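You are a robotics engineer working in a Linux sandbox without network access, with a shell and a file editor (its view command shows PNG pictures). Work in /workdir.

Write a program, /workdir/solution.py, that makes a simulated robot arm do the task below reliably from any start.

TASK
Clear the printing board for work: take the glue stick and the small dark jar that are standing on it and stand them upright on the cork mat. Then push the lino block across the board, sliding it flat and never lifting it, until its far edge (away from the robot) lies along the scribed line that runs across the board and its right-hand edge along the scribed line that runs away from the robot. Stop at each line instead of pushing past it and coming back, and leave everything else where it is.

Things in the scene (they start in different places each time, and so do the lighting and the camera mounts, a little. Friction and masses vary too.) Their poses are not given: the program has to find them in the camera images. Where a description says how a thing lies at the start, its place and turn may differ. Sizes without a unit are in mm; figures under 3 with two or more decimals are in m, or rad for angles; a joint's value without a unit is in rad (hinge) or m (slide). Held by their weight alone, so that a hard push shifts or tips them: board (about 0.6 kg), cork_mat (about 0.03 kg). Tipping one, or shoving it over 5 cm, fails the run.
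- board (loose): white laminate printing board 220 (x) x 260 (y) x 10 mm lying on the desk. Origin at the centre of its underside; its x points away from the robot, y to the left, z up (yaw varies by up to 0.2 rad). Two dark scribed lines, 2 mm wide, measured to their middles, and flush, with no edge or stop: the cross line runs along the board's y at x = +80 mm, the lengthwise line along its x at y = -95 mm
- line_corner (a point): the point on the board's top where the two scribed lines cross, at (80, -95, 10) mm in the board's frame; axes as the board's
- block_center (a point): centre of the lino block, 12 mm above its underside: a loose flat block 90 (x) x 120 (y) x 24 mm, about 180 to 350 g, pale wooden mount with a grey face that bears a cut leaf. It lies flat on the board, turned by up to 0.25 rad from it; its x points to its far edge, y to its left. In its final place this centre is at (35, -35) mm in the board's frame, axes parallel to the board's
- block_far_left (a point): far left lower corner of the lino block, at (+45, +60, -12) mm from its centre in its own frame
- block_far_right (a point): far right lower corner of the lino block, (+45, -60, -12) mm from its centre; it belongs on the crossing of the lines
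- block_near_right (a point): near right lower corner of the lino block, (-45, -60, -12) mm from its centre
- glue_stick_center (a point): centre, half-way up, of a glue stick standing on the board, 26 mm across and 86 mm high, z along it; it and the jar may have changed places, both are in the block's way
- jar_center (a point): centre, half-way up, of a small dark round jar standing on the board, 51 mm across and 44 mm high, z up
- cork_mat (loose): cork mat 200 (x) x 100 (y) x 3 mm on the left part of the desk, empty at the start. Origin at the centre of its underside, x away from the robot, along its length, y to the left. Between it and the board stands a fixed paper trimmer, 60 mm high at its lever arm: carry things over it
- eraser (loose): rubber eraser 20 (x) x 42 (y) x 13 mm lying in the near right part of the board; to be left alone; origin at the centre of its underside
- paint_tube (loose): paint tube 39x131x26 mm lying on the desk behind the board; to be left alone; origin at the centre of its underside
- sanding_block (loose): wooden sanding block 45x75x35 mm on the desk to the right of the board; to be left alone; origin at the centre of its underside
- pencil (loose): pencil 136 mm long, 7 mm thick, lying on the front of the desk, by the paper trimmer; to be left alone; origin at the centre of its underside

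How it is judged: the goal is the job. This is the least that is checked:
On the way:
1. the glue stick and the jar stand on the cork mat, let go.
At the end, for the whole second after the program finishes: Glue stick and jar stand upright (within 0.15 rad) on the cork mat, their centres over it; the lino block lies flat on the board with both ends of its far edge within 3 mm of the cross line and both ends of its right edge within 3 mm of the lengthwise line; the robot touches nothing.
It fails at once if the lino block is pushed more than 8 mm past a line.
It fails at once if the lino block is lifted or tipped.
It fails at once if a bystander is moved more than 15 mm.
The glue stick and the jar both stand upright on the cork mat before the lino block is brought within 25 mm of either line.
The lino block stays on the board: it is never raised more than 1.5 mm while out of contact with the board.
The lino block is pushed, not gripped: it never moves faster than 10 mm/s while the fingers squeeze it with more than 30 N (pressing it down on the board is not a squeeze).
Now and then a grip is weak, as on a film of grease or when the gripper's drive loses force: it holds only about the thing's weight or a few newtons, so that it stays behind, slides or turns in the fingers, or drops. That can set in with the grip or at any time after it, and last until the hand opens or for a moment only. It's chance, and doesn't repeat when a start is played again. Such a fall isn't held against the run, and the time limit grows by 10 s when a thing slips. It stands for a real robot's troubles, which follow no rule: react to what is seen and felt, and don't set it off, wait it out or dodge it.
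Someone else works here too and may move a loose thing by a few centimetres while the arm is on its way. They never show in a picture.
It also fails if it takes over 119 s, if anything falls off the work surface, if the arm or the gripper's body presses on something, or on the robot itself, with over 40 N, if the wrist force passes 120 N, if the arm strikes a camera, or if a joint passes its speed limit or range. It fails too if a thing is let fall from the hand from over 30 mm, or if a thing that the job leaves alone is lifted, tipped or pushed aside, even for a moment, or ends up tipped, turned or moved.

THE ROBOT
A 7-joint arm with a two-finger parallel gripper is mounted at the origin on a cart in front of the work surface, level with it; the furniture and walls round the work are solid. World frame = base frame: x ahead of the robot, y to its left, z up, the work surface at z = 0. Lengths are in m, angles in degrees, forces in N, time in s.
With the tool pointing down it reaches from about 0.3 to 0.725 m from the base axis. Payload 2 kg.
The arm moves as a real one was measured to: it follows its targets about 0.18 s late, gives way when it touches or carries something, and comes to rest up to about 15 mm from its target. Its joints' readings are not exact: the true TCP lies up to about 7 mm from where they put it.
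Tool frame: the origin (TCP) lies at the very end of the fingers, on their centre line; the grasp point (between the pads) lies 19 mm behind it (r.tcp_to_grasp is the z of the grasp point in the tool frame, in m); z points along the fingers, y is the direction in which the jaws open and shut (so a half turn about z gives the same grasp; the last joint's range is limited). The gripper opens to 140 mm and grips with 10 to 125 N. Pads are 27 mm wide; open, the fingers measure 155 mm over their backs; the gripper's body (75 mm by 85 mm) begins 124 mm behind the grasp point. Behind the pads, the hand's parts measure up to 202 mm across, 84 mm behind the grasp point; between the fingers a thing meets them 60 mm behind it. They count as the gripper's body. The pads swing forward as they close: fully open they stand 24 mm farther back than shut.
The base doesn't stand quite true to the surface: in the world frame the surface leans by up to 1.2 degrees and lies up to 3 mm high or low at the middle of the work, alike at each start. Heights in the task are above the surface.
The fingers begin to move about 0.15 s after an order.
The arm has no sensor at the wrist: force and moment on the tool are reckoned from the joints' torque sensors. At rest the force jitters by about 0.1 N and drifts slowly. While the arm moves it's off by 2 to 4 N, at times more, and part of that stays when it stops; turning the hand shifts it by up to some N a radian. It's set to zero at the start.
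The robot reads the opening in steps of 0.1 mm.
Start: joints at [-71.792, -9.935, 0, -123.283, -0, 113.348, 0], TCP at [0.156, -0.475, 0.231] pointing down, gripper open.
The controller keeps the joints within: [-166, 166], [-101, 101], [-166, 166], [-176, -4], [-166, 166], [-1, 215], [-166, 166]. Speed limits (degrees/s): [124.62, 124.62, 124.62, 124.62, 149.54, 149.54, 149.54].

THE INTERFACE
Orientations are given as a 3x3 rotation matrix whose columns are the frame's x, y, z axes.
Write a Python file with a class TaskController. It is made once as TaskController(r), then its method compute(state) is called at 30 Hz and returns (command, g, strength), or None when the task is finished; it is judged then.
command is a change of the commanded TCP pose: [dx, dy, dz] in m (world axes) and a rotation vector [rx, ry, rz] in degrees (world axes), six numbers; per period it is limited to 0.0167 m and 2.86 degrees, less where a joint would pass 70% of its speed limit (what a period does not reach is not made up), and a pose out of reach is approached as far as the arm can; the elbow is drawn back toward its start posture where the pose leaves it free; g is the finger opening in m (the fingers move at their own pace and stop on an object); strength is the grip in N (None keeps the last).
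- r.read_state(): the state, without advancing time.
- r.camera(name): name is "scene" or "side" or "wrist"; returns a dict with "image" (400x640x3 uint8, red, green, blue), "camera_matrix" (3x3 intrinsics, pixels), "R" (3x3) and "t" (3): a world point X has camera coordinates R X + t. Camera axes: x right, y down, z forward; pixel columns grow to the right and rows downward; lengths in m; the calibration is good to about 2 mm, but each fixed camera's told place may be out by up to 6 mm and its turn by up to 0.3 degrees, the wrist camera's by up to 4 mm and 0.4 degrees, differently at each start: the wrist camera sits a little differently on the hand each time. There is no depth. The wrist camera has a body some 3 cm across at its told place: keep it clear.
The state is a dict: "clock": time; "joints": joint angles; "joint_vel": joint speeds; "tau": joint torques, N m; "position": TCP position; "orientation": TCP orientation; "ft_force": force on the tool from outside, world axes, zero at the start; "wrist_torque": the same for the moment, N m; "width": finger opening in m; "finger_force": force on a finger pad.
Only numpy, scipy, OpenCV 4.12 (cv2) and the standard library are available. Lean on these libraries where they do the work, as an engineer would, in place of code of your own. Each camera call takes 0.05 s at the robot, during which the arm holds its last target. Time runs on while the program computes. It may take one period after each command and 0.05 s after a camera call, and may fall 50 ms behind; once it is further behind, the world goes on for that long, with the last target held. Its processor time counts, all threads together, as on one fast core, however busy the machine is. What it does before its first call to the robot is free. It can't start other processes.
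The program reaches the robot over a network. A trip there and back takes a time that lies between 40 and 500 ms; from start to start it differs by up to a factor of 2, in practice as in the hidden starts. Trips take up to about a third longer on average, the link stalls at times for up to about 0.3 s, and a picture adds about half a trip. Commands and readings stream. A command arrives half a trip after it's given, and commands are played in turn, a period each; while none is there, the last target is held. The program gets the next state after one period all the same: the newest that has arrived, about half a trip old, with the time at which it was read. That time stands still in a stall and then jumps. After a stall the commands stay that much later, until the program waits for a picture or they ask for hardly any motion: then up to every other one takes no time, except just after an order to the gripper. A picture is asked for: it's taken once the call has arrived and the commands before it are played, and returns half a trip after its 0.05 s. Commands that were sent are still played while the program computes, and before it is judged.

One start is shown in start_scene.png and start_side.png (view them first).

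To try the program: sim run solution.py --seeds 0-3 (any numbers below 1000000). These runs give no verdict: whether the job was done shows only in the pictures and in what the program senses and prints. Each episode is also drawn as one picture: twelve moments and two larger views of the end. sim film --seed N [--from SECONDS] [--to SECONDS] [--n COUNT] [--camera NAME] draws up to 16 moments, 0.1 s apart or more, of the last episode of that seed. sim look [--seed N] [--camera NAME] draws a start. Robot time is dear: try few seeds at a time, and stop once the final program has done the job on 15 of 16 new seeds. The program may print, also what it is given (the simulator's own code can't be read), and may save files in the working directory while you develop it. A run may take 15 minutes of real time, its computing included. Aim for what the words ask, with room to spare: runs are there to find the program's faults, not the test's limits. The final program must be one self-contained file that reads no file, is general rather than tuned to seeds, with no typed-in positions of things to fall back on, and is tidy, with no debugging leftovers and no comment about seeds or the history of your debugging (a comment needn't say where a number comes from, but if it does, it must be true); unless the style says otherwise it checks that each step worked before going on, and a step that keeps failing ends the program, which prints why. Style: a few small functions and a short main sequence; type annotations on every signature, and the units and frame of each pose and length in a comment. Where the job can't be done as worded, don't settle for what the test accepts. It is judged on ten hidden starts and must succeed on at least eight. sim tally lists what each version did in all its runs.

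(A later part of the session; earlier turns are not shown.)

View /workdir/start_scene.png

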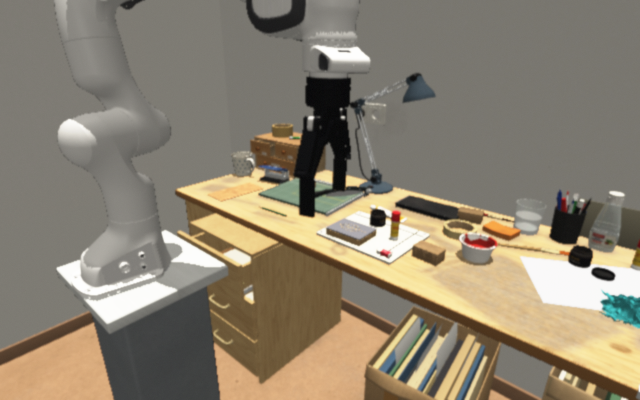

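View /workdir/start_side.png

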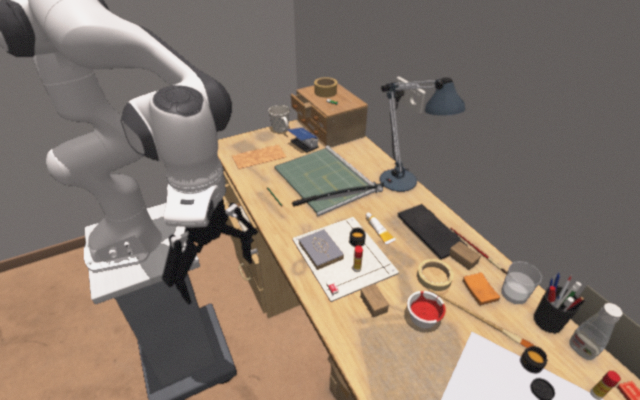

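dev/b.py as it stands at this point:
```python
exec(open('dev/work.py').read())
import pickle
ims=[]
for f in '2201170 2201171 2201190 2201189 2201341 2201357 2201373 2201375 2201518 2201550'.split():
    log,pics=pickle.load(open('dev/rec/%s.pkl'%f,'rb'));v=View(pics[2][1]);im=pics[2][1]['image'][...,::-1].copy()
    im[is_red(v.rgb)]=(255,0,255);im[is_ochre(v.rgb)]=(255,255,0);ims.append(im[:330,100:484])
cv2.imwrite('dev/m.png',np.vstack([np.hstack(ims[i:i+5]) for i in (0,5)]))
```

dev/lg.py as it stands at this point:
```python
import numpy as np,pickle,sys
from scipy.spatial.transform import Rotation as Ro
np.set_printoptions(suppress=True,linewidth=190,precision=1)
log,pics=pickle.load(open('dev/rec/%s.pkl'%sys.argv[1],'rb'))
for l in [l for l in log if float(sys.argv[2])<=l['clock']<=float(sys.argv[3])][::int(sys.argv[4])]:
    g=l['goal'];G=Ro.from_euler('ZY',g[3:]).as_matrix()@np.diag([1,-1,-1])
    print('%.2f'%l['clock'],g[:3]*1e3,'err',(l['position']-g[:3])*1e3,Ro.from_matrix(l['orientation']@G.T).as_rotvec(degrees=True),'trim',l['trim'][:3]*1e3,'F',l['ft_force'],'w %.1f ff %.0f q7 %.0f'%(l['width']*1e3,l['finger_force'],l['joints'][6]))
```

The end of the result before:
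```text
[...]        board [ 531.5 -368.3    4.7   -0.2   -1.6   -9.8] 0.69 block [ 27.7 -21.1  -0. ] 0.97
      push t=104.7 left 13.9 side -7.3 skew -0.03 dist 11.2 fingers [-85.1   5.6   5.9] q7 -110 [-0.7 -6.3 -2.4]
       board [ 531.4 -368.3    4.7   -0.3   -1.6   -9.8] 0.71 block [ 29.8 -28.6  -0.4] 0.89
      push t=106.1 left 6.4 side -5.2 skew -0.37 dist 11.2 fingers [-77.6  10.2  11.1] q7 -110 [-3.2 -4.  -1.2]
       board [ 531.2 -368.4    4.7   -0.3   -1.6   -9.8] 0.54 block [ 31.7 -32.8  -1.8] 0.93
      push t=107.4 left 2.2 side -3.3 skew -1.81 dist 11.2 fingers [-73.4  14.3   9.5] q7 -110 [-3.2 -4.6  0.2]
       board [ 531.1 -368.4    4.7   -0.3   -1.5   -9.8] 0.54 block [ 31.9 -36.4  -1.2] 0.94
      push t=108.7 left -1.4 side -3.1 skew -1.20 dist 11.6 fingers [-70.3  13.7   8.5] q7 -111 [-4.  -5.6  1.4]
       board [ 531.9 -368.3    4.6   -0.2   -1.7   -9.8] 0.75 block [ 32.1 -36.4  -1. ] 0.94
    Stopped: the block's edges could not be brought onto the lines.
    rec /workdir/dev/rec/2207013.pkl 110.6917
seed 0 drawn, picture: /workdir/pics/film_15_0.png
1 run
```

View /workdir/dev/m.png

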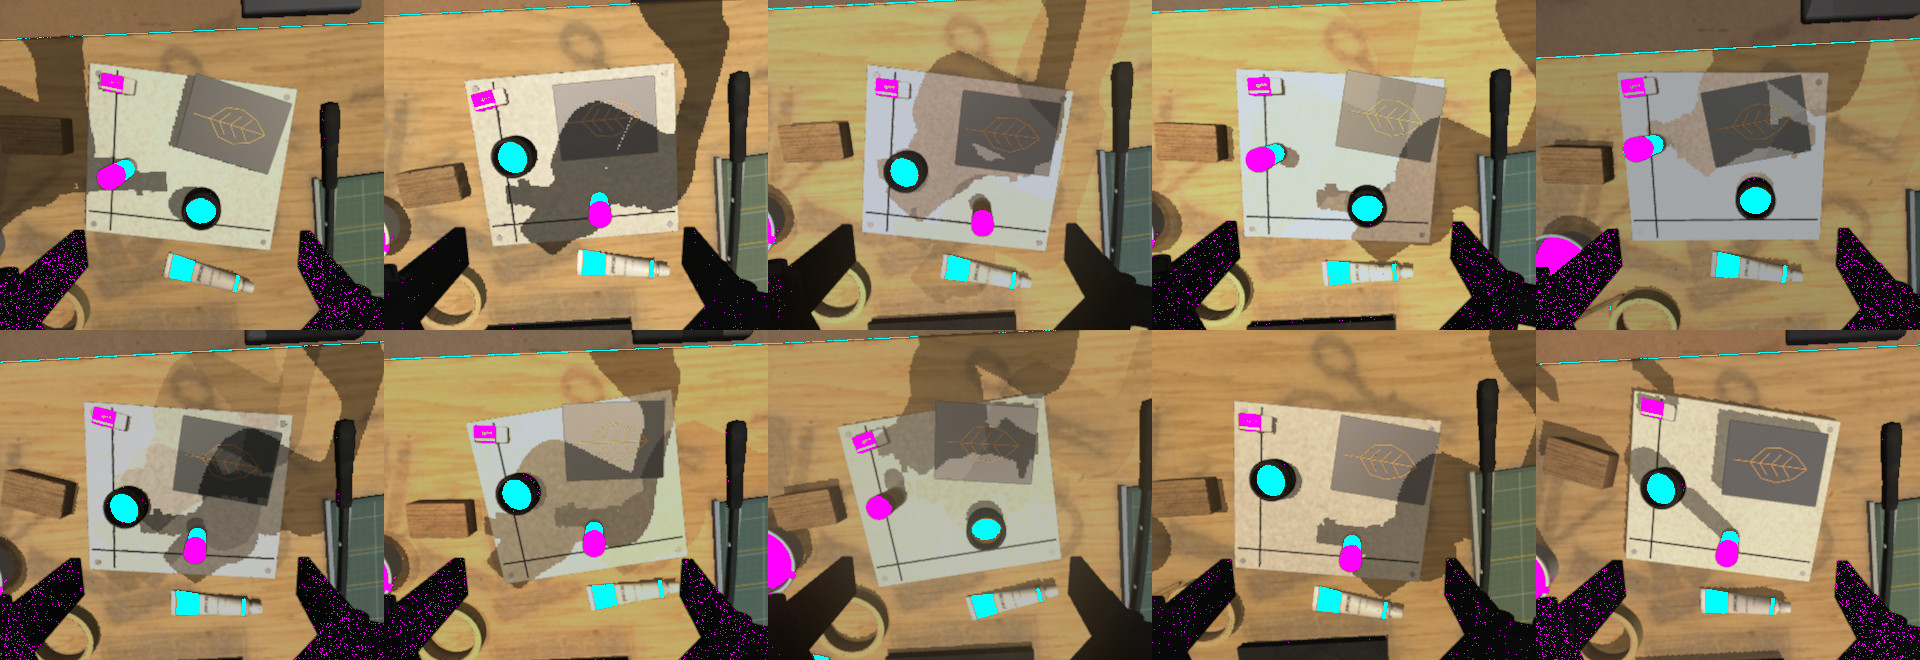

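```bash
cd /workdir; python3 dev/lg.py 2207013 96 109 5 | cut -c1-150; cat > dev/ov.py <<'E'
exec(open('dev/work.py').read())
import pickle,sys
np.set_printoptions(suppress=True,precision=1)
log,pics=pickle.load(open('dev/rec/%s.pkl'%sys.argv[1],'rb'))
class R:
    def camera(s,n): return pics[1][1]
d=first_look(R());see_board(View(pics[2][1]),d,.1);ims=[]
show=[int(a) for a in sys.argv[3:]]
for i,(n,c,st) in enumerate(pics):
    if st and st['clock']>float(sys.argv[2]):
        v=View(c);print(i,'%.1f'%st['clock'],end='');see_board(v,d,.07)
        if i in show:
            im=cv2.resize(c['image'][...,::-1],None,fx=1.5,fy=1.5)
            for m,p in ((BOARD,d.board),(BLOCK,d.board@d.block)):
                for (pt,nn),ln in ((outline(v,m,p,6),False),(along(v,p,m.lines,6),True)):
                    u=v.project(to_world(p,pt));o=find_edges(v,m,u,nn,3,ln)
                    for a,b in zip(u,o): cv2.circle(im,tuple(((a+.5)*1.5).astype(int)),1,(255,0,0) if not np.isfinite(b) else (0,255,0) if abs(b)<1 else (0,0,255),-1)
            cv2.putText(im,str(i),(5,20),0,.7,(255,255,255),2);ims.append(im)
if ims:
    ims+=[ims[0]*0]*(len(ims)%2);cv2.imwrite('dev/m.png',np.vstack([np.hstack(ims[i:i+2]) for i in range(0,len(ims),2)]))
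E
python3 dev/ov.py 2207013 42 13 14 16 33 35 38
```

View /workdir/dev/m.png

```text
96.00 [ 579.4 -282.1  160.3] err [-12.2   0.9  -1.3] [  0.2  -0.6 -43.9] trim [-0.  0. -0.] F [-6.6 -4.2 -0. ] w 49.4 ff 0 q7 -59
96.17 [ 579.7 -282.   160.3] err [-8.9  2.9 -1.1] [  0.2  -0.6 -31.9] trim [-0.  0. -0.] F [-6.2 -5.5 -2.3] w 49.4 ff 0 q7 -72
96.31 [ 579.7 -282.   160.3] err [-5.9  4.7 -0.9] [  0.1  -0.6 -21.3] trim [-0.  0. -0.] F [-4.5 -5.1 -0.9] w 49.4 ff 0 q7 -82
96.49 [ 579.7 -282.   160.3] err [-2.8  6.4 -0.8] [ 0.2 -0.6 -9.9] trim [-0.  0. -0.] F [-6.4 -4.7 -0.5] w 49.4 ff 0 q7 -93
97.39 [ 580.  -281.1  157. ] err [-2.   3.3  2.4] [-0.7 -0.4 -1.5] trim [ 0.2 -0.5  0.1] F [-3.  -6.9 -0.3] w 49.4 ff 0 q7 -102
97.57 [ 581.9 -275.9  137.8] err [-3.9 -1.9 21.6] [-3.8  0.2 -1.5] trim [ 0.3 -1.2  0.2] F [-2.5 -6.5  0.1] w 49.4 ff 0 q7 -102
97.73 [ 584.5 -268.5  110.1] err [ -7.1 -10.3  48.9] [-8.4  1.1 -1.4] trim [ 0.6 -1.8  0.4] F [-2.8 -5.8 -0.1] w 49.4 ff 0 q7 -102
97.88 [ 587.1 -261.5   83.9] err [-11.2 -16.9  69.8] [-12.1   2.1  -1.3] trim [ 1.1 -2.1  0.4] F [-3.9 -5.2 -0. ] w 49.4 ff 0 q7 -102
98.07 [ 588.2 -258.2   71.7] err [-14.3 -11.   58.2] [-9.9  2.8 -1.1] trim [ 2.2 -2.6  0.5] F [-4.  -6.2 -2. ] w 49.4 ff 0 q7 -105
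98.23 [ 588.3 -258.    71. ] err [-13.3  -5.   30.7] [-5.8  2.6 -1. ] trim [ 3.6 -3.3  0.8] F [-3.5 -5.6 -0.1] w 49.4 ff 0 q7 -109
98.40 [ 588.3 -258.    71. ] err [-11.6  -1.7   6.4] [-2.3  2.2 -0.8] trim [ 5.1 -3.6  1.2] F [-3.3 -5.4 -2.1] w 49.4 ff 0 q7 -112
98.56 [ 588.3 -257.9   70.5] err [-9.  -2.  -3.4] [-0.9  1.8 -0.6] trim [ 6.5 -3.4  1.5] F [-3.  -5.1 -2.3] w 49.4 ff 0 q7 -113
98.73 [ 588.7 -256.    63.3] err [-4.7 -4.4  5.5] [-0.7  1.2 -0.4] trim [ 7.5 -3.1  1.7] F [-3.9 -4.6 -1.2] w 49.4 ff 0 q7 -114
98.90 [ 589.2 -253.1   52.3] err [-2.  -7.3 19. ] [-0.6  0.7 -0.3] trim [ 7.9 -2.7  1.9] F [-4.3 -5.6 -1.6] w 49.4 ff 0 q7 -114
99.06 [ 589.7 -250.2   41.4] err [-1.6 -8.8 29.9] [-0.3  0.5 -0.1] trim [ 7.9 -2.5  2. ] F [-3.9 -4.9 -1.3] w 49.4 ff 0 q7 -114
99.23 [ 590.2 -247.4   30.4] err [-0.2 -9.9 35.1] [ 0.   0.3 -0. ] trim [ 7.8 -2.4  2. ] F [-4.3 -7.2 -0.1] w 49.4 ff 0 q7 -115
99.40 [ 590.5 -245.5   23.3] err [ 2.5 -9.3 31.3] [0.3 0.2 0.1] trim [ 7.4 -2.3  1.9] F [-3.8 -6.2 -1.2] w 49.4 ff 0 q7 -115
99.57 [ 590.5 -245.3   22.7] err [ 5.3 -6.8 20. ] [0.4 0.1 0.1] trim [ 6.6 -2.1  2. ] F [-2.9 -7.2 -2. ] w 49.4 ff 0 q7 -115
99.72 [ 590.5 -245.3   22.7] err [ 6.6 -4.3 10.2] [0.4 0.  0.2] trim [ 5.6 -1.8  2. ] F [-2.7 -6.5 -1.1] w 49.4 ff 0 q7 -115
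99.88 [ 590.5 -245.3   22.7] err [ 6.6 -2.7  3.7] [0.4 0.  0.2] trim [ 4.5 -1.6  2. ] F [-3.9 -6.3 -1.2] w 49.4 ff 0 q7 -116
100.54 [ 597.1 -249.1   22.7] err [-0.3  0.6  1.3] [ 0.4 -0.1 -0. ] trim [-2.5  1.8  1.9] F [-3.7 -6.  -1.9] w 49.4 ff 0 q7 -116
100.71 [ 596.2 -253.9   22.7] err [0.6 5.4 1.3] [ 1.5 -0.3 -0. ] trim [-2.4  1.8  1.7] F [-3.9 -6.  -1.7] w 49.4 ff 0 q7 -116
100.88 [ 595.1 -260.4   22.6] err [ 1.7 11.7  1.3] [ 2.9 -0.5 -0. ] trim [-2.4  1.8  1.5] F [-3.8 -5.7 -1.8] w 49.4 ff 0 q7 -116
101.04 [ 594.  -267.    22.6] err [ 3.5 16.6  0.9] [ 4.  -0.8 -0.1] trim [-2.4  1.8  1.4] F [-3.2 -6.3 -1.9] w 49.4 ff 0 q7 -116
101.21 [ 592.8 -273.5   22.6] err [ 6.3 19.6  0.3] [ 4.7 -1.3 -0.2] trim [-2.6  1.9  1.3] F [-3.1 -6.3 -2.2] w 49.4 ff 0 q7 -116
101.38 [ 591.7 -280.    22.5] err [ 8.6 22.1 -0.1] [ 5.3 -1.7 -0.2] trim [-3.2  2.1  1.3] F [-1.8 -5.7 -1.6] w 49.4 ff 0 q7 -116
101.53 [ 590.6 -286.6   22.5] err [ 9.2 25.1 -0.3] [ 5.8 -1.9  0.3] trim [-3.9  2.3  1.4] F [-1.2 -4.  -1.5] w 49.4 ff 0 q7 -116
101.71 [ 589.5 -293.1   22.4] err [ 8.8 25.8 -0.5] [ 5.8 -2.   1. ] trim [-4.6  2.3  1.5] F [-2.7 -4.2 -1.5] w 49.4 ff 0 q7 -116
101.88 [ 588.3 -299.7   22.4] err [ 8.  25.6 -0.8] [ 5.8 -1.9  1.3] trim [-5.2  2.4  1.6] F [-2.8 -4.8 -1.9] w 49.4 ff 0 q7 -115
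102.04 [ 587.2 -306.2   22.4] err [ 7.3 25.4 -1.2] [ 5.7 -1.7  1.3] trim [-5.6  2.6  1.8] F [-1.6 -4.2 -2.1] w 49.4 ff 0 q7 -115
102.20 [ 586.1 -312.7   22.3] err [ 6.7 25.7 -1.4] [ 5.7 -1.6  1.2] trim [-6.   2.6  2. ] F [-2.9 -5.  -1.3] w 49.4 ff 0 q7 -114
102.37 [ 585.4 -316.5   22.3] err [ 5.6 23.  -1.6] [ 5.1 -1.3  1.1] trim [-6.3  2.7  2.2] F [-2.7 -6.1 -2.5] w 49.4 ff 0 q7 -113
102.54 [ 585.4 -316.7   22.3] err [ 3.8 16.3 -1.8] [ 3.6 -0.9  0.8] trim [-6.4  2.8  2.5] F [-4.8 -5.9 -2.2] w 49.4 ff 0 q7 -112
102.70 [ 585.4 -316.7   22.3] err [ 2.4 10.9 -2. ] [ 2.4 -0.5  0.7] trim [-6.5  2.8  2.8] F [-5.2 -4.7 -1.3] w 49.4 ff 0 q7 -111
102.87 [ 585.4 -316.7   22.3] err [ 1.8  8.9 -2. ] [ 1.9 -0.3  0.5] trim [-6.6  2.8  3.1] F [-4.7 -4.7 -0.8] w 49.4 ff 0 q7 -110
103.44 [ 587.1 -309.5   22.3] err [-0.1  0.7 -1. ] [ 1.7 -0.3 -0.1] trim [-8.2 -5.3  3.3] F [-5.2 -5.2 -1.7] w 49.4 ff 0 q7 -110
103.62 [ 587.4 -315.    22. ] err [-0.4  6.2 -0.8] [ 1.7 -0.3 -0.1] trim [-8.2 -5.3  3.5] F [-5.3 -5.2 -1.6] w 49.4 ff 0 q7 -110
103.78 [ 587.7 -321.4   21.7] err [-0.7 12.6 -0.5] [ 1.7 -0.3 -0.1] trim [-8.2 -5.3  3.7] F [-4.8 -5.2 -1.5] w 49.4 ff 0 q7 -110
103.94 [ 588.  -327.7   21.5] err [-1.8 17.4 -0.2] [ 1.5 -0.2 -0.1] trim [-8.2 -5.3  3.8] F [-4.6 -5.1 -1.2] w 49.4 ff 0 q7 -110
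104.12 [ 588.1 -330.4   21.4] err [-4.  15.5 -0.1] [ 1.2 -0.1 -0.3] trim [-7.8 -5.3  3.9] F [-1.5 -3.5 -1.7] w 49.4 ff 0 q7 -110
104.28 [ 588.1 -330.4   21.4] err [-6.2 10.5  0. ] [ 0.8 -0.  -0.5] trim [-7.1 -5.3  4. ] F [-1.4 -4.2 -3.3] w 49.4 ff 0 q7 -110
104.45 [ 588.1 -330.4   21.4] err [-8.   6.4  0.1] [ 0.6  0.1 -0.6] trim [-6.1 -5.3  4.1] F [-1.4 -5.6 -2.4] w 49.4 ff 0 q7 -110
104.61 [ 588.1 -330.4   21.4] err [-8.4  5.2  0.1] [ 0.4  0.1 -0.6] trim [-4.9 -5.2  4.1] F [-0.7 -6.  -2. ] w 49.4 ff 0 q7 -110
105.19 [ 579.9 -327.3   21.6] err [-0.3  1.6 -0. ] [0.2 0.2 0.1] trim [ 3.6 -9.8  4.1] F [-2.1 -6.1 -1.8] w 49.4 ff 0 q7 -110
105.36 [ 581.1 -332.8   22.3] err [-1.4  7.  -0.8] [0.2 0.2 0.1] trim [ 3.6 -9.8  4. ] F [-1.9 -6.4 -1.8] w 49.4 ff 0 q7 -110
105.53 [ 581.8 -336.2   22.8] err [-2.1 10.4 -1.2] [0.2 0.2 0.1] trim [ 3.6 -9.9  4. ] F [-2.  -6.3 -1.9] w 49.4 ff 0 q7 -110
105.70 [ 581.8 -336.3   22.8] err [-1.   9.   0.2] [0.1 0.  0. ] trim [ 3.5 -9.9  3.9] F [-1.9 -4.7 -1.7] w 49.4 ff 0 q7 -110
105.86 [ 581.8 -336.3   22.8] err [0.2 5.  2.6] [-0.2 -0.2 -0.2] trim [  3.4 -10.    3.5] F [-2.6 -4.6 -1.1] w 49.4 ff 0 q7 -110
106.03 [ 581.8 -336.3   22.8] err [0.8 2.5 4.1] [-0.3 -0.3 -0.3] trim [  3.2 -10.1   2.9] F [-2.9 -4.1 -1.4] w 49.4 ff 0 q7 -110
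106.66 [ 582.7 -334.8   22.8] err [-0.1  0.9  4.1] [-0.3 -0.3 -0.1] trim [  2.4 -12.5   2.3] F [-3.7 -3.7 -0.4] w 49.4 ff 0 q7 -110
106.83 [ 583.3 -338.3   22.8] err [-0.7  4.4  4. ] [-0.3 -0.3 -0.3] trim [  2.4 -12.5   1.7] F [-3.5 -3.5 -0.4] w 49.4 ff 0 q7 -110
106.99 [ 583.4 -338.7   22.8] err [-0.7  4.8  4. ] [-0.3 -0.3 -0.4] trim [  2.3 -12.5   1.1] F [-3.6 -3.7  0.1] w 49.4 ff 0 q7 -110
107.17 [ 583.4 -338.7   22.8] err [0.2 3.2 4.1] [-0.4 -0.4 -0.4] trim [  2.3 -12.5   0.5] F [-2.5 -4.3 -0. ] w 49.4 ff 0 q7 -110
107.33 [ 583.4 -338.7   22.8] err [1.5 0.9 3.9] [-0.5 -0.5 -0.5] trim [  2.1 -12.5  -0.1] F [-2.9 -5.  -0.6] w 49.4 ff 0 q7 -110
108.00 [ 585.6 -339.1   22.8] err [0.3 0.3 2.1] [-0.5 -0.4 -0.3] trim [ -0.4 -12.4  -0.6] F [-4.1 -5.   1.6] w 49.4 ff 1 q7 -110
108.17 [ 584.5 -340.6   22.8] err [1.4 1.7 2.1] [-0.4 -0.4 -1.7] trim [ -0.5 -12.4  -0.9] F [-4.1 -5.1  1.5] w 49.4 ff 1 q7 -110
108.34 [ 584.4 -340.7   22.8] err [1.4 1.8 2.1] [-0.4 -0.4 -1.8] trim [ -0.5 -12.4  -1.2] F [-4.1 -4.8  1.9] w 49.4 ff 1 q7 -110
108.50 [ 584.4 -340.7   22.8] err [1.1 1.  2.1] [-0.5 -0.3 -1.4] trim [ -0.5 -12.4  -1.5] F [-4.7 -3.6  2.5] w 49.4 ff 1 q7 -110
108.67 [ 584.4 -340.7   22.8] err [ 0.4 -0.5  2. ] [-0.5 -0.3 -0.9] trim [ -0.5 -12.3  -1.8] F [-4.4 -5.4  1.7] w 49.4 ff 1 q7 -111
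   board [ 534.4 -370.     5.5   -0.4   -1.4   -9.8] 0.9 block [-52.   60.6 -14.3] 0.99
13 44.6   board [ 531.9 -365.5    6.6    1.5   -1.1  -10. ] 0.45 block [-52.1  61.7 -14. ] 0.92
14 47.9   board [ 530.9 -367.6    6.4    1.4   -1.   -10.2] 0.35 block [-52.8  62.  -14. ] 0.81
15 49.9   board [ 531.2 -368.3    6.5    1.4   -0.8  -10.3] 0.4 block [-44.7  63.2  -8.1] 0.74
16 51.6   board [ 531.7 -368.6    6.8    1.4   -0.5  -10.4] 0.39 block [-32.4  67.8  -1. ] 0.68
17 53.5   board [ 533.9 -367.    11.     2.6    0.2  -10.7] 0.45 block [-34.6  68.3  -0.1] 0.57
18 55.8   board [ 532.2 -365.9    6.3    0.5   -1.5   -9.8] 0.77 block [-30.2  67.6  -1.4] 0.9
19 59.1   board [ 534.3 -366.7   11.5    2.6    0.   -10.8] 0.4 block [-35.   63.5  -0.6] 0.39
20 61.0   board [ 533.1 -366.3   10.8    2.6   -0.1  -10.6] 0.44 block [-33.7  68.6  -0.6] 0.5
21 63.4   board [ 532.2 -365.7    6.4    0.5   -1.5   -9.8] 0.79 block [-30.1  67.6  -1.3] 0.95
22 66.7   board [ 534.2 -366.8   11.4    2.5    0.   -10.8] 0.41 block [-35.   63.7  -0.6] 0.41
23 68.5   board [ 533.1 -366.3   10.7    2.6   -0.1  -10.6] 0.44 block [-33.7  68.7  -0.5] 0.53
24 70.8   board [ 532.3 -365.6    6.4    0.5   -1.5   -9.8] 0.78 block [-30.1  67.5  -1.3] 0.94
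25 74.1   board [ 534.3 -366.8   11.4    2.5    0.   -10.8] 0.4 block [-35.   63.7  -0.6] 0.42
26 76.0   board [ 533.2 -366.3   10.7    2.6   -0.1  -10.6] 0.44 block [-33.8  68.7  -0.6] 0.51
27 78.3   board [ 532.2 -365.7    6.4    0.6   -1.5   -9.8] 0.78 block [-30.1  67.6  -1.2] 0.96
28 81.5   board [ 534.3 -366.9   11.5    2.5    0.   -10.9] 0.41 block [-35.   63.6  -0.6] 0.42
29 84.4   board [ 530.  -369.4    5.6    1.    -1.5   -9.7] 0.72 block [ 3.1 58.2  0.3] 0.88
30 86.2   board [ 529.6 -369.9    5.3    0.9   -1.4   -9.8] 0.87 block [26.  49.7  0.4] 0.89
31 87.6   board [ 529.4 -370.1    5.2    0.9   -1.4   -9.8] 0.87 block [32.5 47.   0.3] 0.9
32 88.9   board [ 529.6 -370.2    5.3    1.    -1.3   -9.9] 0.81 block [34.3 46.1 -0. ] 0.87
33 90.8   board [ 530.  -369.3    5.3    0.8   -1.3   -9.8] 0.91 block [34.5 45.8 -0. ] 0.91
34 96.5   board [ 534.8 -367.7    4.8   -0.    -1.5   -9.8] 0.51 block [34.5 45.   0.2] 0.98
35 100.0   board [ 551.6 -315.3    1.3   -0.6    9.1  -10. ] 0.31 block [20.1 -5.  -0.1] 0.3
36 102.9   board [ 533.2 -367.5    4.7   -1.1   -0.7   -9.3] 0.38 block [30.3 -5.3 -0. ] 0.77
37 104.7   board [ 531.5 -368.3    4.7   -0.2   -1.6   -9.8] 0.69 block [ 27.7 -21.1  -0.1] 0.96
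38 106.1   board [ 531.4 -368.3    4.7   -0.3   -1.6   -9.8] 0.71 block [ 29.8 -28.6  -0.4] 0.87
39 107.4   board [ 531.2 -368.4    4.7   -0.3   -1.6   -9.8] 0.54 block [ 31.7 -32.8  -1.8] 0.94
40 108.7   board [ 531.1 -368.4    4.7   -0.3   -1.5   -9.8] 0.54 block [ 31.9 -36.4  -1.2] 0.93
41 110.7   board [ 531.9 -368.3    4.6   -0.2   -1.7   -9.8] 0.75 block [ 32.1 -36.4  -1. ] 0.94
```

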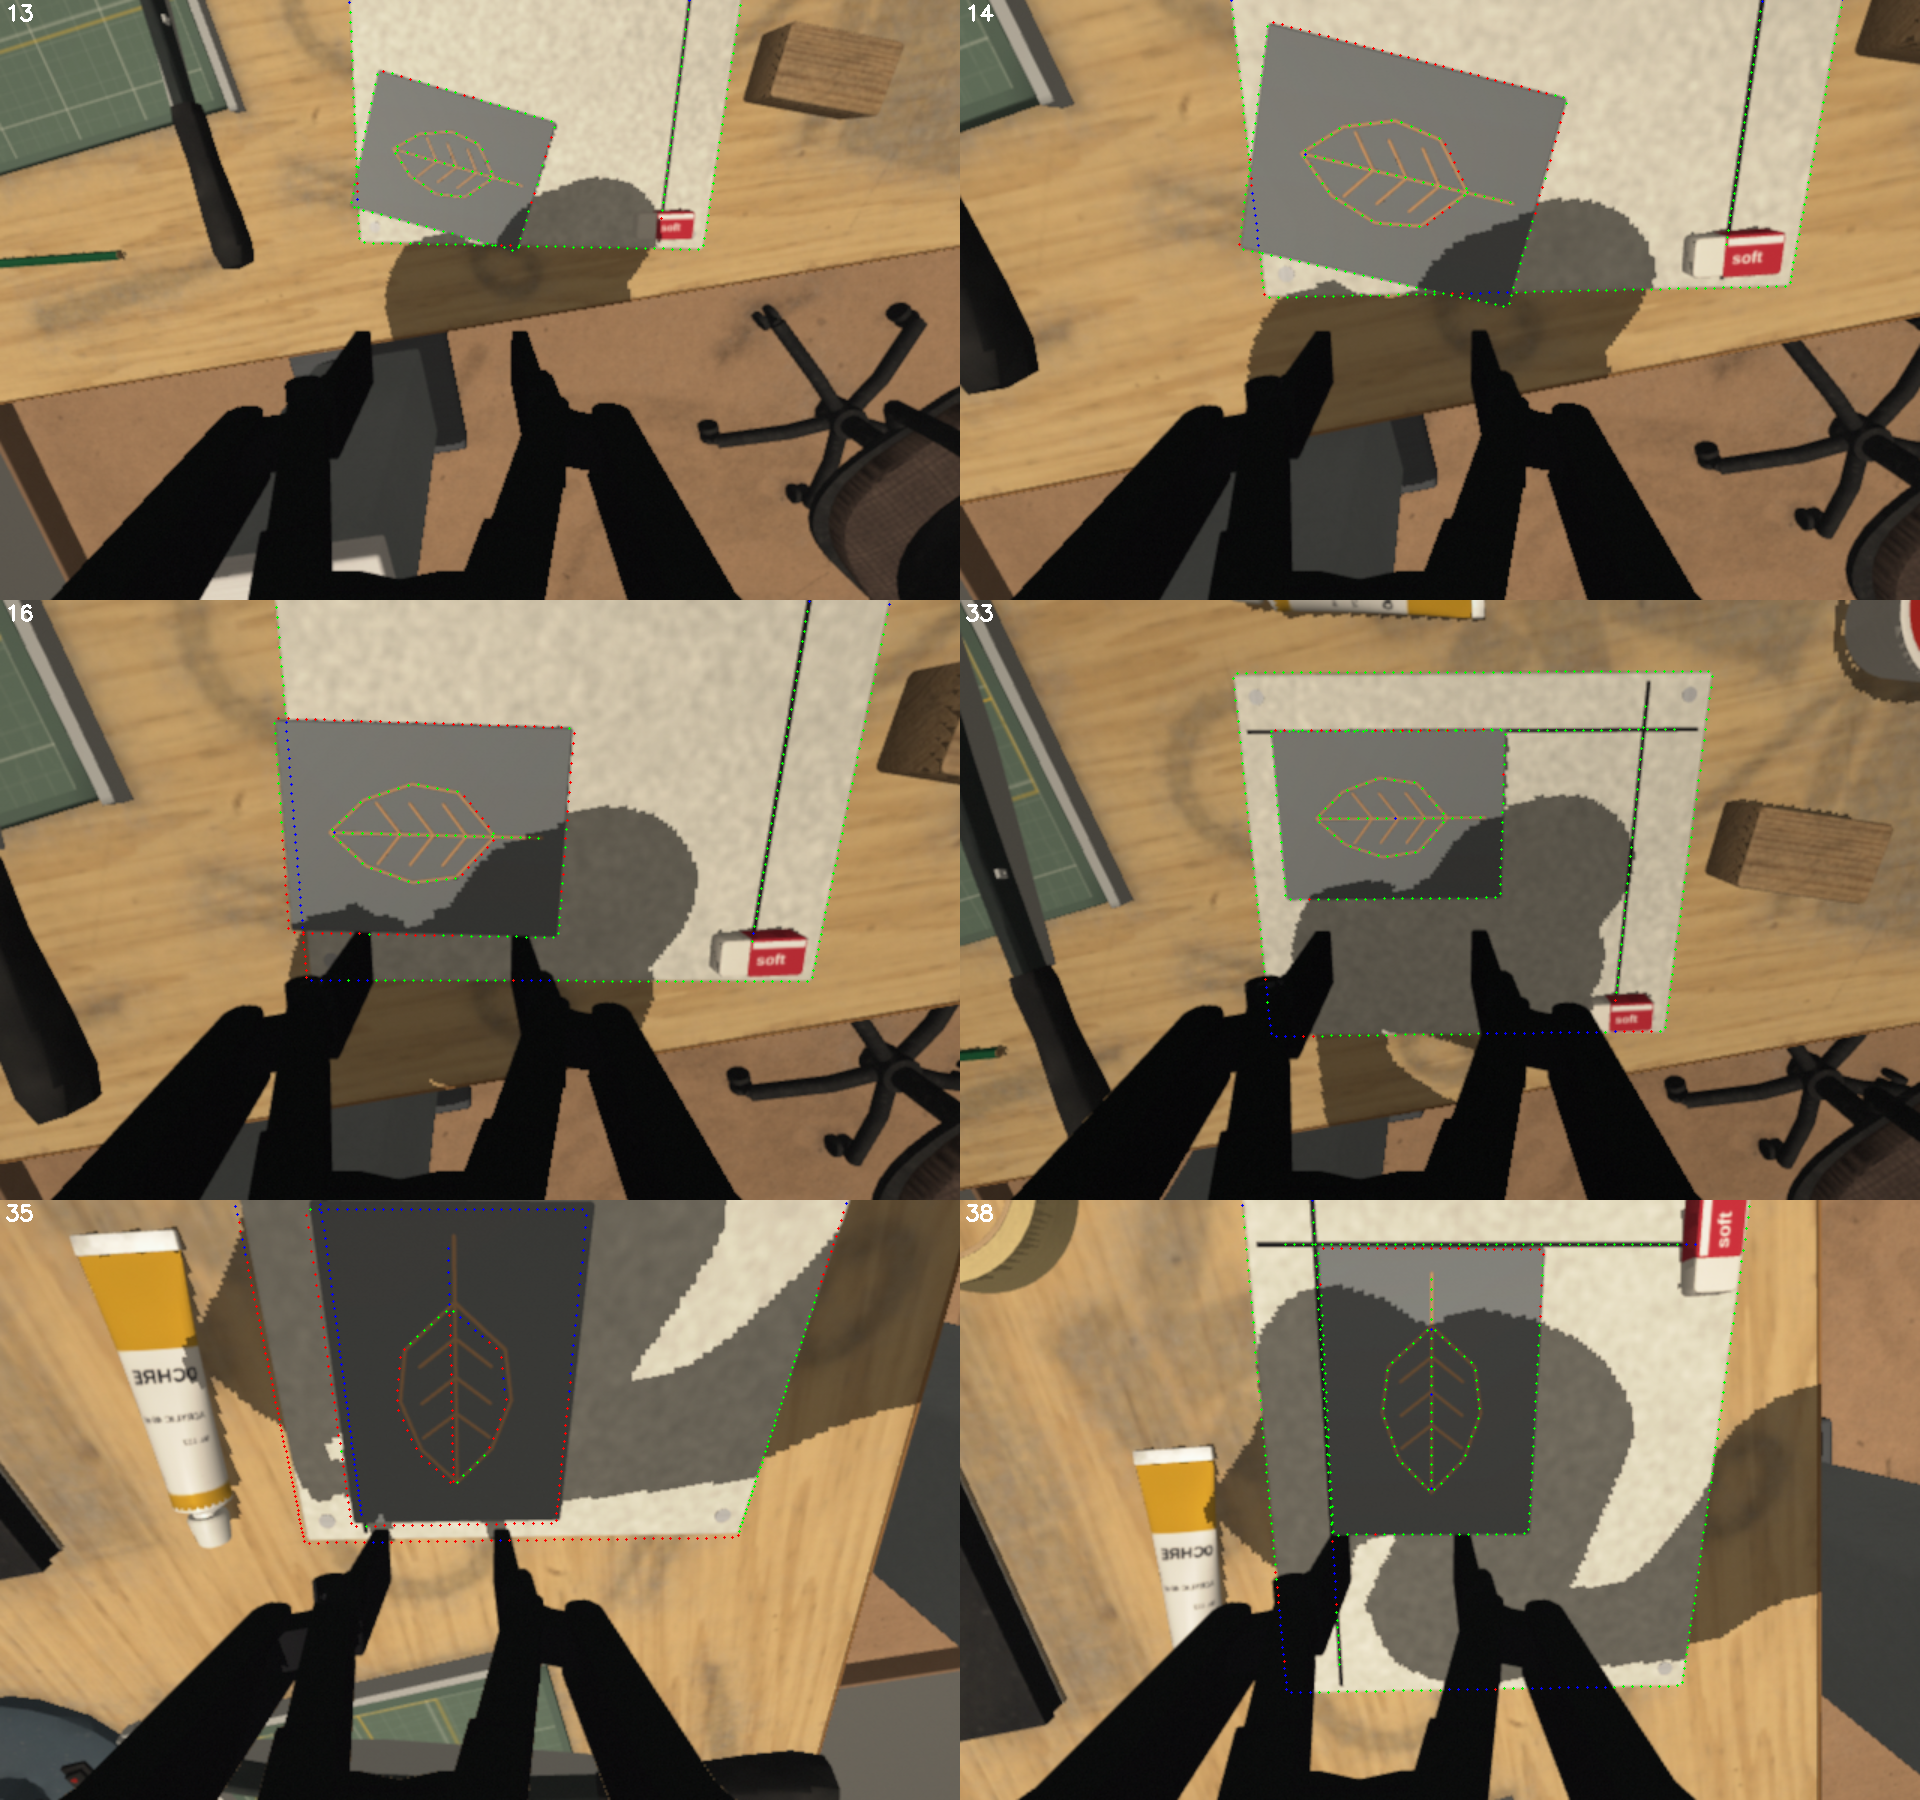

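```bash
cd /workdir; cat > dev/idn.py <<'E'
exec(open('dev/work.py').read())
import pickle,sys
np.set_printoptions(suppress=True,precision=3,linewidth=160)
DH=[(0,.333,0),(0,0,-np.pi/2),(0,.316,np.pi/2),(.0825,0,np.pi/2),(-.0825,.384,-np.pi/2),(0,0,np.pi/2),(.088,0,np.pi/2)]
def frames(q):
    T=np.eye(4);out=[]
    for (a,d,al),t in zip(DH,q):
        ca,sa,ct,st=np.cos(al),np.sin(al),np.cos(t),np.sin(t)
        T=T@np.array([[ct,-st,0,a],[st*ca,ct*ca,-sa,-d*sa],[st*sa,ct*sa,ca,d*ca],[0,0,0,1]]);out.append(T)
    return np.array(out)
def jac(q,p):
    F=frames(q);z=F[:,:3,2];return np.vstack([np.cross(z,p-F[:,:3,3]).T,z.T])
def load(f):
    log,_=pickle.load(open('dev/rec/%s.pkl'%f,'rb'))
    t=np.array([l['clock'] for l in log]);q=np.radians([l['joints'] for l in log])
    S=[moved(hand_pose(l['goal']),l['trim']) for l in log];P=[]
    for l in log:
        p=pose_at(l['position']);p[:3,:3]=l['orientation'];P.append(p)
    J=np.array([jac(a,p[:3,3]) for a,p in zip(q,P)]);Jf=np.array([jac(a,to_world(frames(a)[-1],[0,0,.107])) for a in q])
    return log,t,q,S,P,J,Jf
if __name__=='__main__':
    log,t,q,S,P,J,Jf=load('2207013')
    print(to_local(frames(q[0])[-1],P[0][:3,3]),to_local(frames(q[900])[-1],P[900][:3,3]))
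    for i in range(len(t)):
        if 81<t[i]<89 or 100<t[i]<109:
            if i%5==0: print('%.2f'%t[i],np.degrees(q[i]),(change_between(P[i],S[i-12])*1e3).round(1))
E
python3 dev/idn.py
```

```text
[ 0.    -0.     0.351] [-0.    -0.     0.351]
81.13 [ -32.021    7.287   -0.491 -130.336    0.039  137.243  157.044] [  0.9   1.5 -25.5  -1.9 -17.7  -6.3]
81.30 [ -32.021    8.468   -0.491 -131.027    0.038  139.23   157.044] [  1.2   1.5 -21.7  -1.8 -18.1  -6.9]
81.47 [ -32.022    9.692   -0.49  -131.559    0.039  141.109  157.044] [  1.3   1.6 -11.   -1.2 -17.7  -7.4]
82.33 [ -32.021   10.758   -0.472 -132.       0.038  142.863  157.044] [  0.7   2.   -0.8   0.8 -15.   -8.3]
82.47 [ -32.022   10.759   -0.472 -132.001    0.038  142.863  157.044] [  0.6   2.2  -0.9   0.6 -15.6  -8.9]
82.63 [ -32.021   10.759   -0.472 -132.004    0.038  142.871  157.045] [  0.7   2.2  -1.    0.6 -15.8  -9.2]
82.82 [ -32.021   10.759   -0.468 -132.004    0.038  142.908  157.044] [  3.8   0.4  -1.    1.3 -15.1  -9.3]
82.98 [ -32.021   10.766   -0.454 -131.985    0.038  142.98   157.044] [  9.   -2.7  -1.    2.3 -13.7  -9.5]
83.15 [ -32.021   11.072   -0.434 -131.443    0.038  142.979  157.044] [ 11.1  -4.   -1.7   4.8 -10.1  -9.9]
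83.31 [ -32.021   11.782   -0.419 -130.407    0.038  142.981  157.044] [ 10.8  -3.7  -2.    8.3  -5.  -10.2]
83.49 [ -32.022   12.712   -0.405 -129.136    0.038  142.814  157.045] [ 10.3  -3.2  -1.6  10.5  -2.  -10.5]
83.64 [ -32.021   13.48    -0.384 -127.95     0.039  142.354  157.044] [ 11.3  -3.8  -1.7  11.   -1.5 -11. ]
83.83 [ -32.02    14.52    -0.363 -126.317    0.039  141.641  157.044] [ 11.   -3.5  -1.8  11.2  -1.4 -11.6]
83.99 [ -32.022   15.513   -0.347 -124.74     0.037  140.912  157.045] [ 11.1  -3.5  -1.9  11.4  -1.6 -12.1]
84.15 [ -32.022   16.418   -0.331 -123.295    0.038  140.239  157.044] [ 10.9  -3.3  -1.9  11.5  -1.6 -12.6]
84.33 [ -32.021   17.069   -0.328 -122.322    0.039  139.765  157.044] [  8.7  -1.8  -1.6  11.4  -2.3 -13. ]
84.97 [ -32.022   17.41    -0.329 -121.774    0.038  139.259  157.044] [  8.2  -1.4  -1.3   9.6  -5.4 -13.4]
85.13 [ -32.021   17.413   -0.329 -121.772    0.037  139.256  157.045] [  8.3  -1.4  -1.4  10.5  -4.4 -13.9]
85.31 [ -32.021   17.424   -0.329 -121.746    0.038  139.226  157.045] [  8.4  -1.4  -1.4  10.9  -4.1 -14.1]
85.47 [ -32.022   17.672   -0.326 -121.349    0.038  139.071  157.044] [ 10.1  -2.4  -1.4  11.1  -4.1 -14.8]
85.62 [ -32.021   18.283   -0.321 -120.387    0.038  138.735  157.045] [ 11.8  -3.4  -1.5  11.5  -3.8 -15.9]
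85.80 [ -32.02    19.205   -0.32  -118.923    0.037  138.203  157.044] [ 11.7  -3.2  -1.7  11.9  -3.7 -17. ]
85.97 [ -32.021   20.101   -0.32  -117.49     0.038  137.66   157.044] [ 11.5  -2.9  -1.8  12.2  -3.8 -18. ]
86.12 [ -32.021   20.696   -0.32  -116.549    0.038  137.298  157.043] [  9.6  -1.6  -1.7  12.3  -4.  -18.5]
86.78 [ -32.021   20.967   -0.321 -116.149    0.038  137.085  157.045] [  8.5  -0.9  -1.4  11.9  -5.2 -18.9]
86.93 [ -32.021   20.967   -0.32  -116.15     0.038  137.086  157.044] [  8.6  -0.9  -1.5  12.1  -5.2 -19.4]
87.11 [ -32.021   20.97    -0.32  -116.142    0.039  137.079  157.044] [  8.6  -0.9  -1.5  12.3  -5.3 -19.9]
87.27 [ -32.021   21.091   -0.319 -115.941    0.038  136.982  157.084] [ 10.   -1.6  -1.5  12.4  -5.7 -21.5]
87.43 [ -32.021   21.535   -0.316 -115.235    0.038  136.743  157.235] [ 10.8  -1.9  -1.6  12.8  -5.5 -22.6]
87.58 [ -32.021   21.83    -0.316 -114.767    0.038  136.589  157.299] [  9.3  -0.9  -1.6  13.1  -5.5 -21.9]
88.19 [ -32.021   21.933   -0.316 -114.614    0.039  136.521  157.323] [  8.8  -0.6  -1.5  13.1  -6.  -21.5]
88.35 [ -32.021   21.934   -0.317 -114.613    0.038  136.521  157.322] [  8.8  -0.6  -1.5  13.2  -6.2 -21.6]
88.53 [ -32.02    21.951   -0.316 -114.578    0.039  136.491  157.354] [  9.1  -0.7  -1.6  13.3  -6.5 -21.9]
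88.69 [ -32.02    22.117   -0.311 -114.314    0.039  136.405  157.5  ] [  9.8  -1.   -1.6  13.6  -6.5 -23.2]
88.86 [ -32.021   22.243   -0.312 -114.118    0.048  136.347  157.556] [  9.2  -0.6  -1.6  13.8  -6.5 -22.4]
100.51 [ -37.691   32.688   10.004  -97.644   10.908  124.34  -115.898] [ -0.1   1.2   0.7   5.1 -19.6  12.9]
100.67 [ -37.674   32.688    9.988  -97.65    10.913  124.352 -115.899] [ -1.1   1.4   0.7   4.1 -19.7  12.5]
100.84 [ -37.659   32.687    9.967  -97.65    10.916  124.36  -115.903] [ -2.1   1.8   0.8   3.1 -19.7  12. ]
101.01 [ -37.431   32.688    9.7    -97.654   10.917  124.549 -115.903] [ -2.8   1.3   0.9  -0.5 -17.5  12.7]
101.17 [ -36.856   32.687    9.048  -97.679   10.917  125.111 -115.903] [ -5.4  -1.6   1.3 -14.2  -9.8  14.3]
101.33 [ -36.175   32.619    8.283  -97.781   10.898  125.751 -115.903] [ -7.9  -4.4   1.6 -27.3  -1.7  15.5]
101.51 [ -35.435   32.402    7.534  -98.021   10.364  126.31  -115.903] [ -8.9  -7.    1.7 -34.9   2.9   9.1]
101.67 [ -34.688   32.134    6.773  -98.328    9.407  126.889 -115.903] [ -9.   -8.1   1.9 -37.2   5.7  -1.8]
101.84 [ -33.978   31.897    5.98   -98.608    8.271  127.48  -115.613] [ -9.   -7.8   2.2 -37.5   7.3  -8.7]
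102.01 [ -33.255   31.701    5.195  -98.853    7.026  128.044 -114.886] [ -8.9  -7.4   2.6 -37.1   7.3 -10.8]
102.17 [ -32.507   31.538    4.402  -99.068    5.754  128.579 -113.951] [ -8.9  -7.4   3.  -36.6   7.  -11.8]
102.33 [ -31.825   31.417    3.681  -99.24     4.592  129.03  -113.013] [ -8.9  -8.    3.3 -38.8   6.9 -12.5]
102.51 [ -30.997   31.303    2.795  -99.431    3.154  129.571 -111.814] [ -8.6  -7.2   3.7 -36.1   5.1 -12. ]
102.67 [ -30.288   31.231    2.04   -99.584    1.93   130.025 -110.769] [ -8.4  -7.2   4.1 -35.9   4.1 -11.7]
102.83 [ -29.875   31.193    1.617  -99.653    1.396  130.201 -110.192] [ -8.2  -6.3   4.4 -31.9   3.1 -11.2]
103.42 [ -29.594   31.093    1.303  -99.673    1.324  130.207 -109.777] [ -8.1  -5.2   3.7 -27.9   3.1  -7.2]
103.58 [ -29.588   31.09     1.298  -99.676    1.323  130.207 -109.768] [ -8.2  -5.2   4.  -28.    3.4  -8.8]
103.75 [ -29.559   31.089    1.273  -99.675    1.299  130.206 -109.736] [ -8.2  -5.1   4.3 -28.4   3.4  -9.7]
103.90 [ -29.481   31.085    1.168  -99.675    1.155  130.21  -109.665] [ -7.6  -6.9   4.3 -30.4   3.   -9.5]
104.08 [ -29.475   31.085    0.864  -99.674    0.935  130.262 -109.665] [ -5.4  -9.    4.2 -29.6   1.9  -7.1]
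104.24 [ -29.475   31.084    0.504  -99.675    0.74   130.334 -109.665] [ -2.9 -10.6   4.  -28.3   1.   -3.4]
104.40 [ -29.475   31.085    0.189  -99.675    0.562  130.406 -109.664] [ -0.5 -11.8   3.8 -27.1   0.1  -0.2]
104.58 [ -29.474   31.085    0.062  -99.675    0.388  130.46  -109.664] [  0.8 -10.6   3.8 -26.7  -0.5   0.5]
105.17 [ -29.433   31.086    0.063  -99.674    0.091  130.495 -109.665] [  1.7 -10.    3.9 -25.2  -1.9  -2.5]
105.33 [ -29.432   31.085    0.063  -99.674    0.089  130.496 -109.665] [  2.8  -9.9   3.9 -26.7  -2.   -1. ]
105.50 [ -29.432   31.084    0.062  -99.672    0.087  130.496 -109.665] [  3.6 -10.    3.9 -27.7  -2.3  -0.1]
105.67 [ -29.432   31.085    0.027  -99.546    0.083  130.496 -109.665] [  3.5 -12.4   3.4 -26.8  -1.1   0.2]
105.83 [ -29.432   31.086   -0.183  -99.22     0.084  130.496 -109.665] [  3.3 -14.    1.6 -23.    2.5   3.3]
105.99 [ -29.432   31.085   -0.356  -98.996    0.083  130.496 -109.664] [  2.8 -12.6   0.1 -20.2   4.7   5.7]
106.62 [ -29.432   31.093   -0.377  -98.965    0.084  130.496 -109.665] [  2.6 -12.3  -0.3 -20.1   4.9   5.9]
106.79 [ -29.432   31.091   -0.377  -98.966    0.083  130.495 -109.665] [  2.5 -12.4  -0.8 -19.7   5.4   6.2]
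106.97 [ -29.433   31.096   -0.378  -98.961    0.083  130.495 -109.665] [  2.3 -12.5  -1.4 -18.8   6.2   6.9]
107.13 [ -29.432   31.217   -0.424  -98.772    0.083  130.495 -109.665] [  2.  -13.8  -2.  -17.    7.9  10.8]
107.29 [ -29.479   31.489   -0.491  -98.359    0.082  130.495 -109.664] [  1.  -13.8  -2.6 -14.3  10.6  15.7]
107.97 [ -29.532   32.013   -0.495  -97.771    0.083  130.352 -109.665] [ -0.2 -12.4  -1.3 -14.   10.2  16.8]
108.14 [ -29.531   32.02    -0.496  -97.758    0.082  130.338 -109.665] [ -0.3 -12.3  -1.9 -13.   11.1  17.2]
108.31 [ -29.532   32.026   -0.495  -97.747    0.082  130.325 -109.665] [ -0.5 -12.4  -2.5 -11.8  12.2  18.4]
108.47 [ -29.562   32.07    -0.495  -97.673    0.004  130.266 -109.958] [ -1.  -12.7  -2.8  -9.9  12.5  28.9]
108.64 [ -29.685   32.133   -0.496  -97.564   -0.042  130.182 -110.643] [ -1.  -12.2  -3.1  -8.5  12.6  34.4]
```

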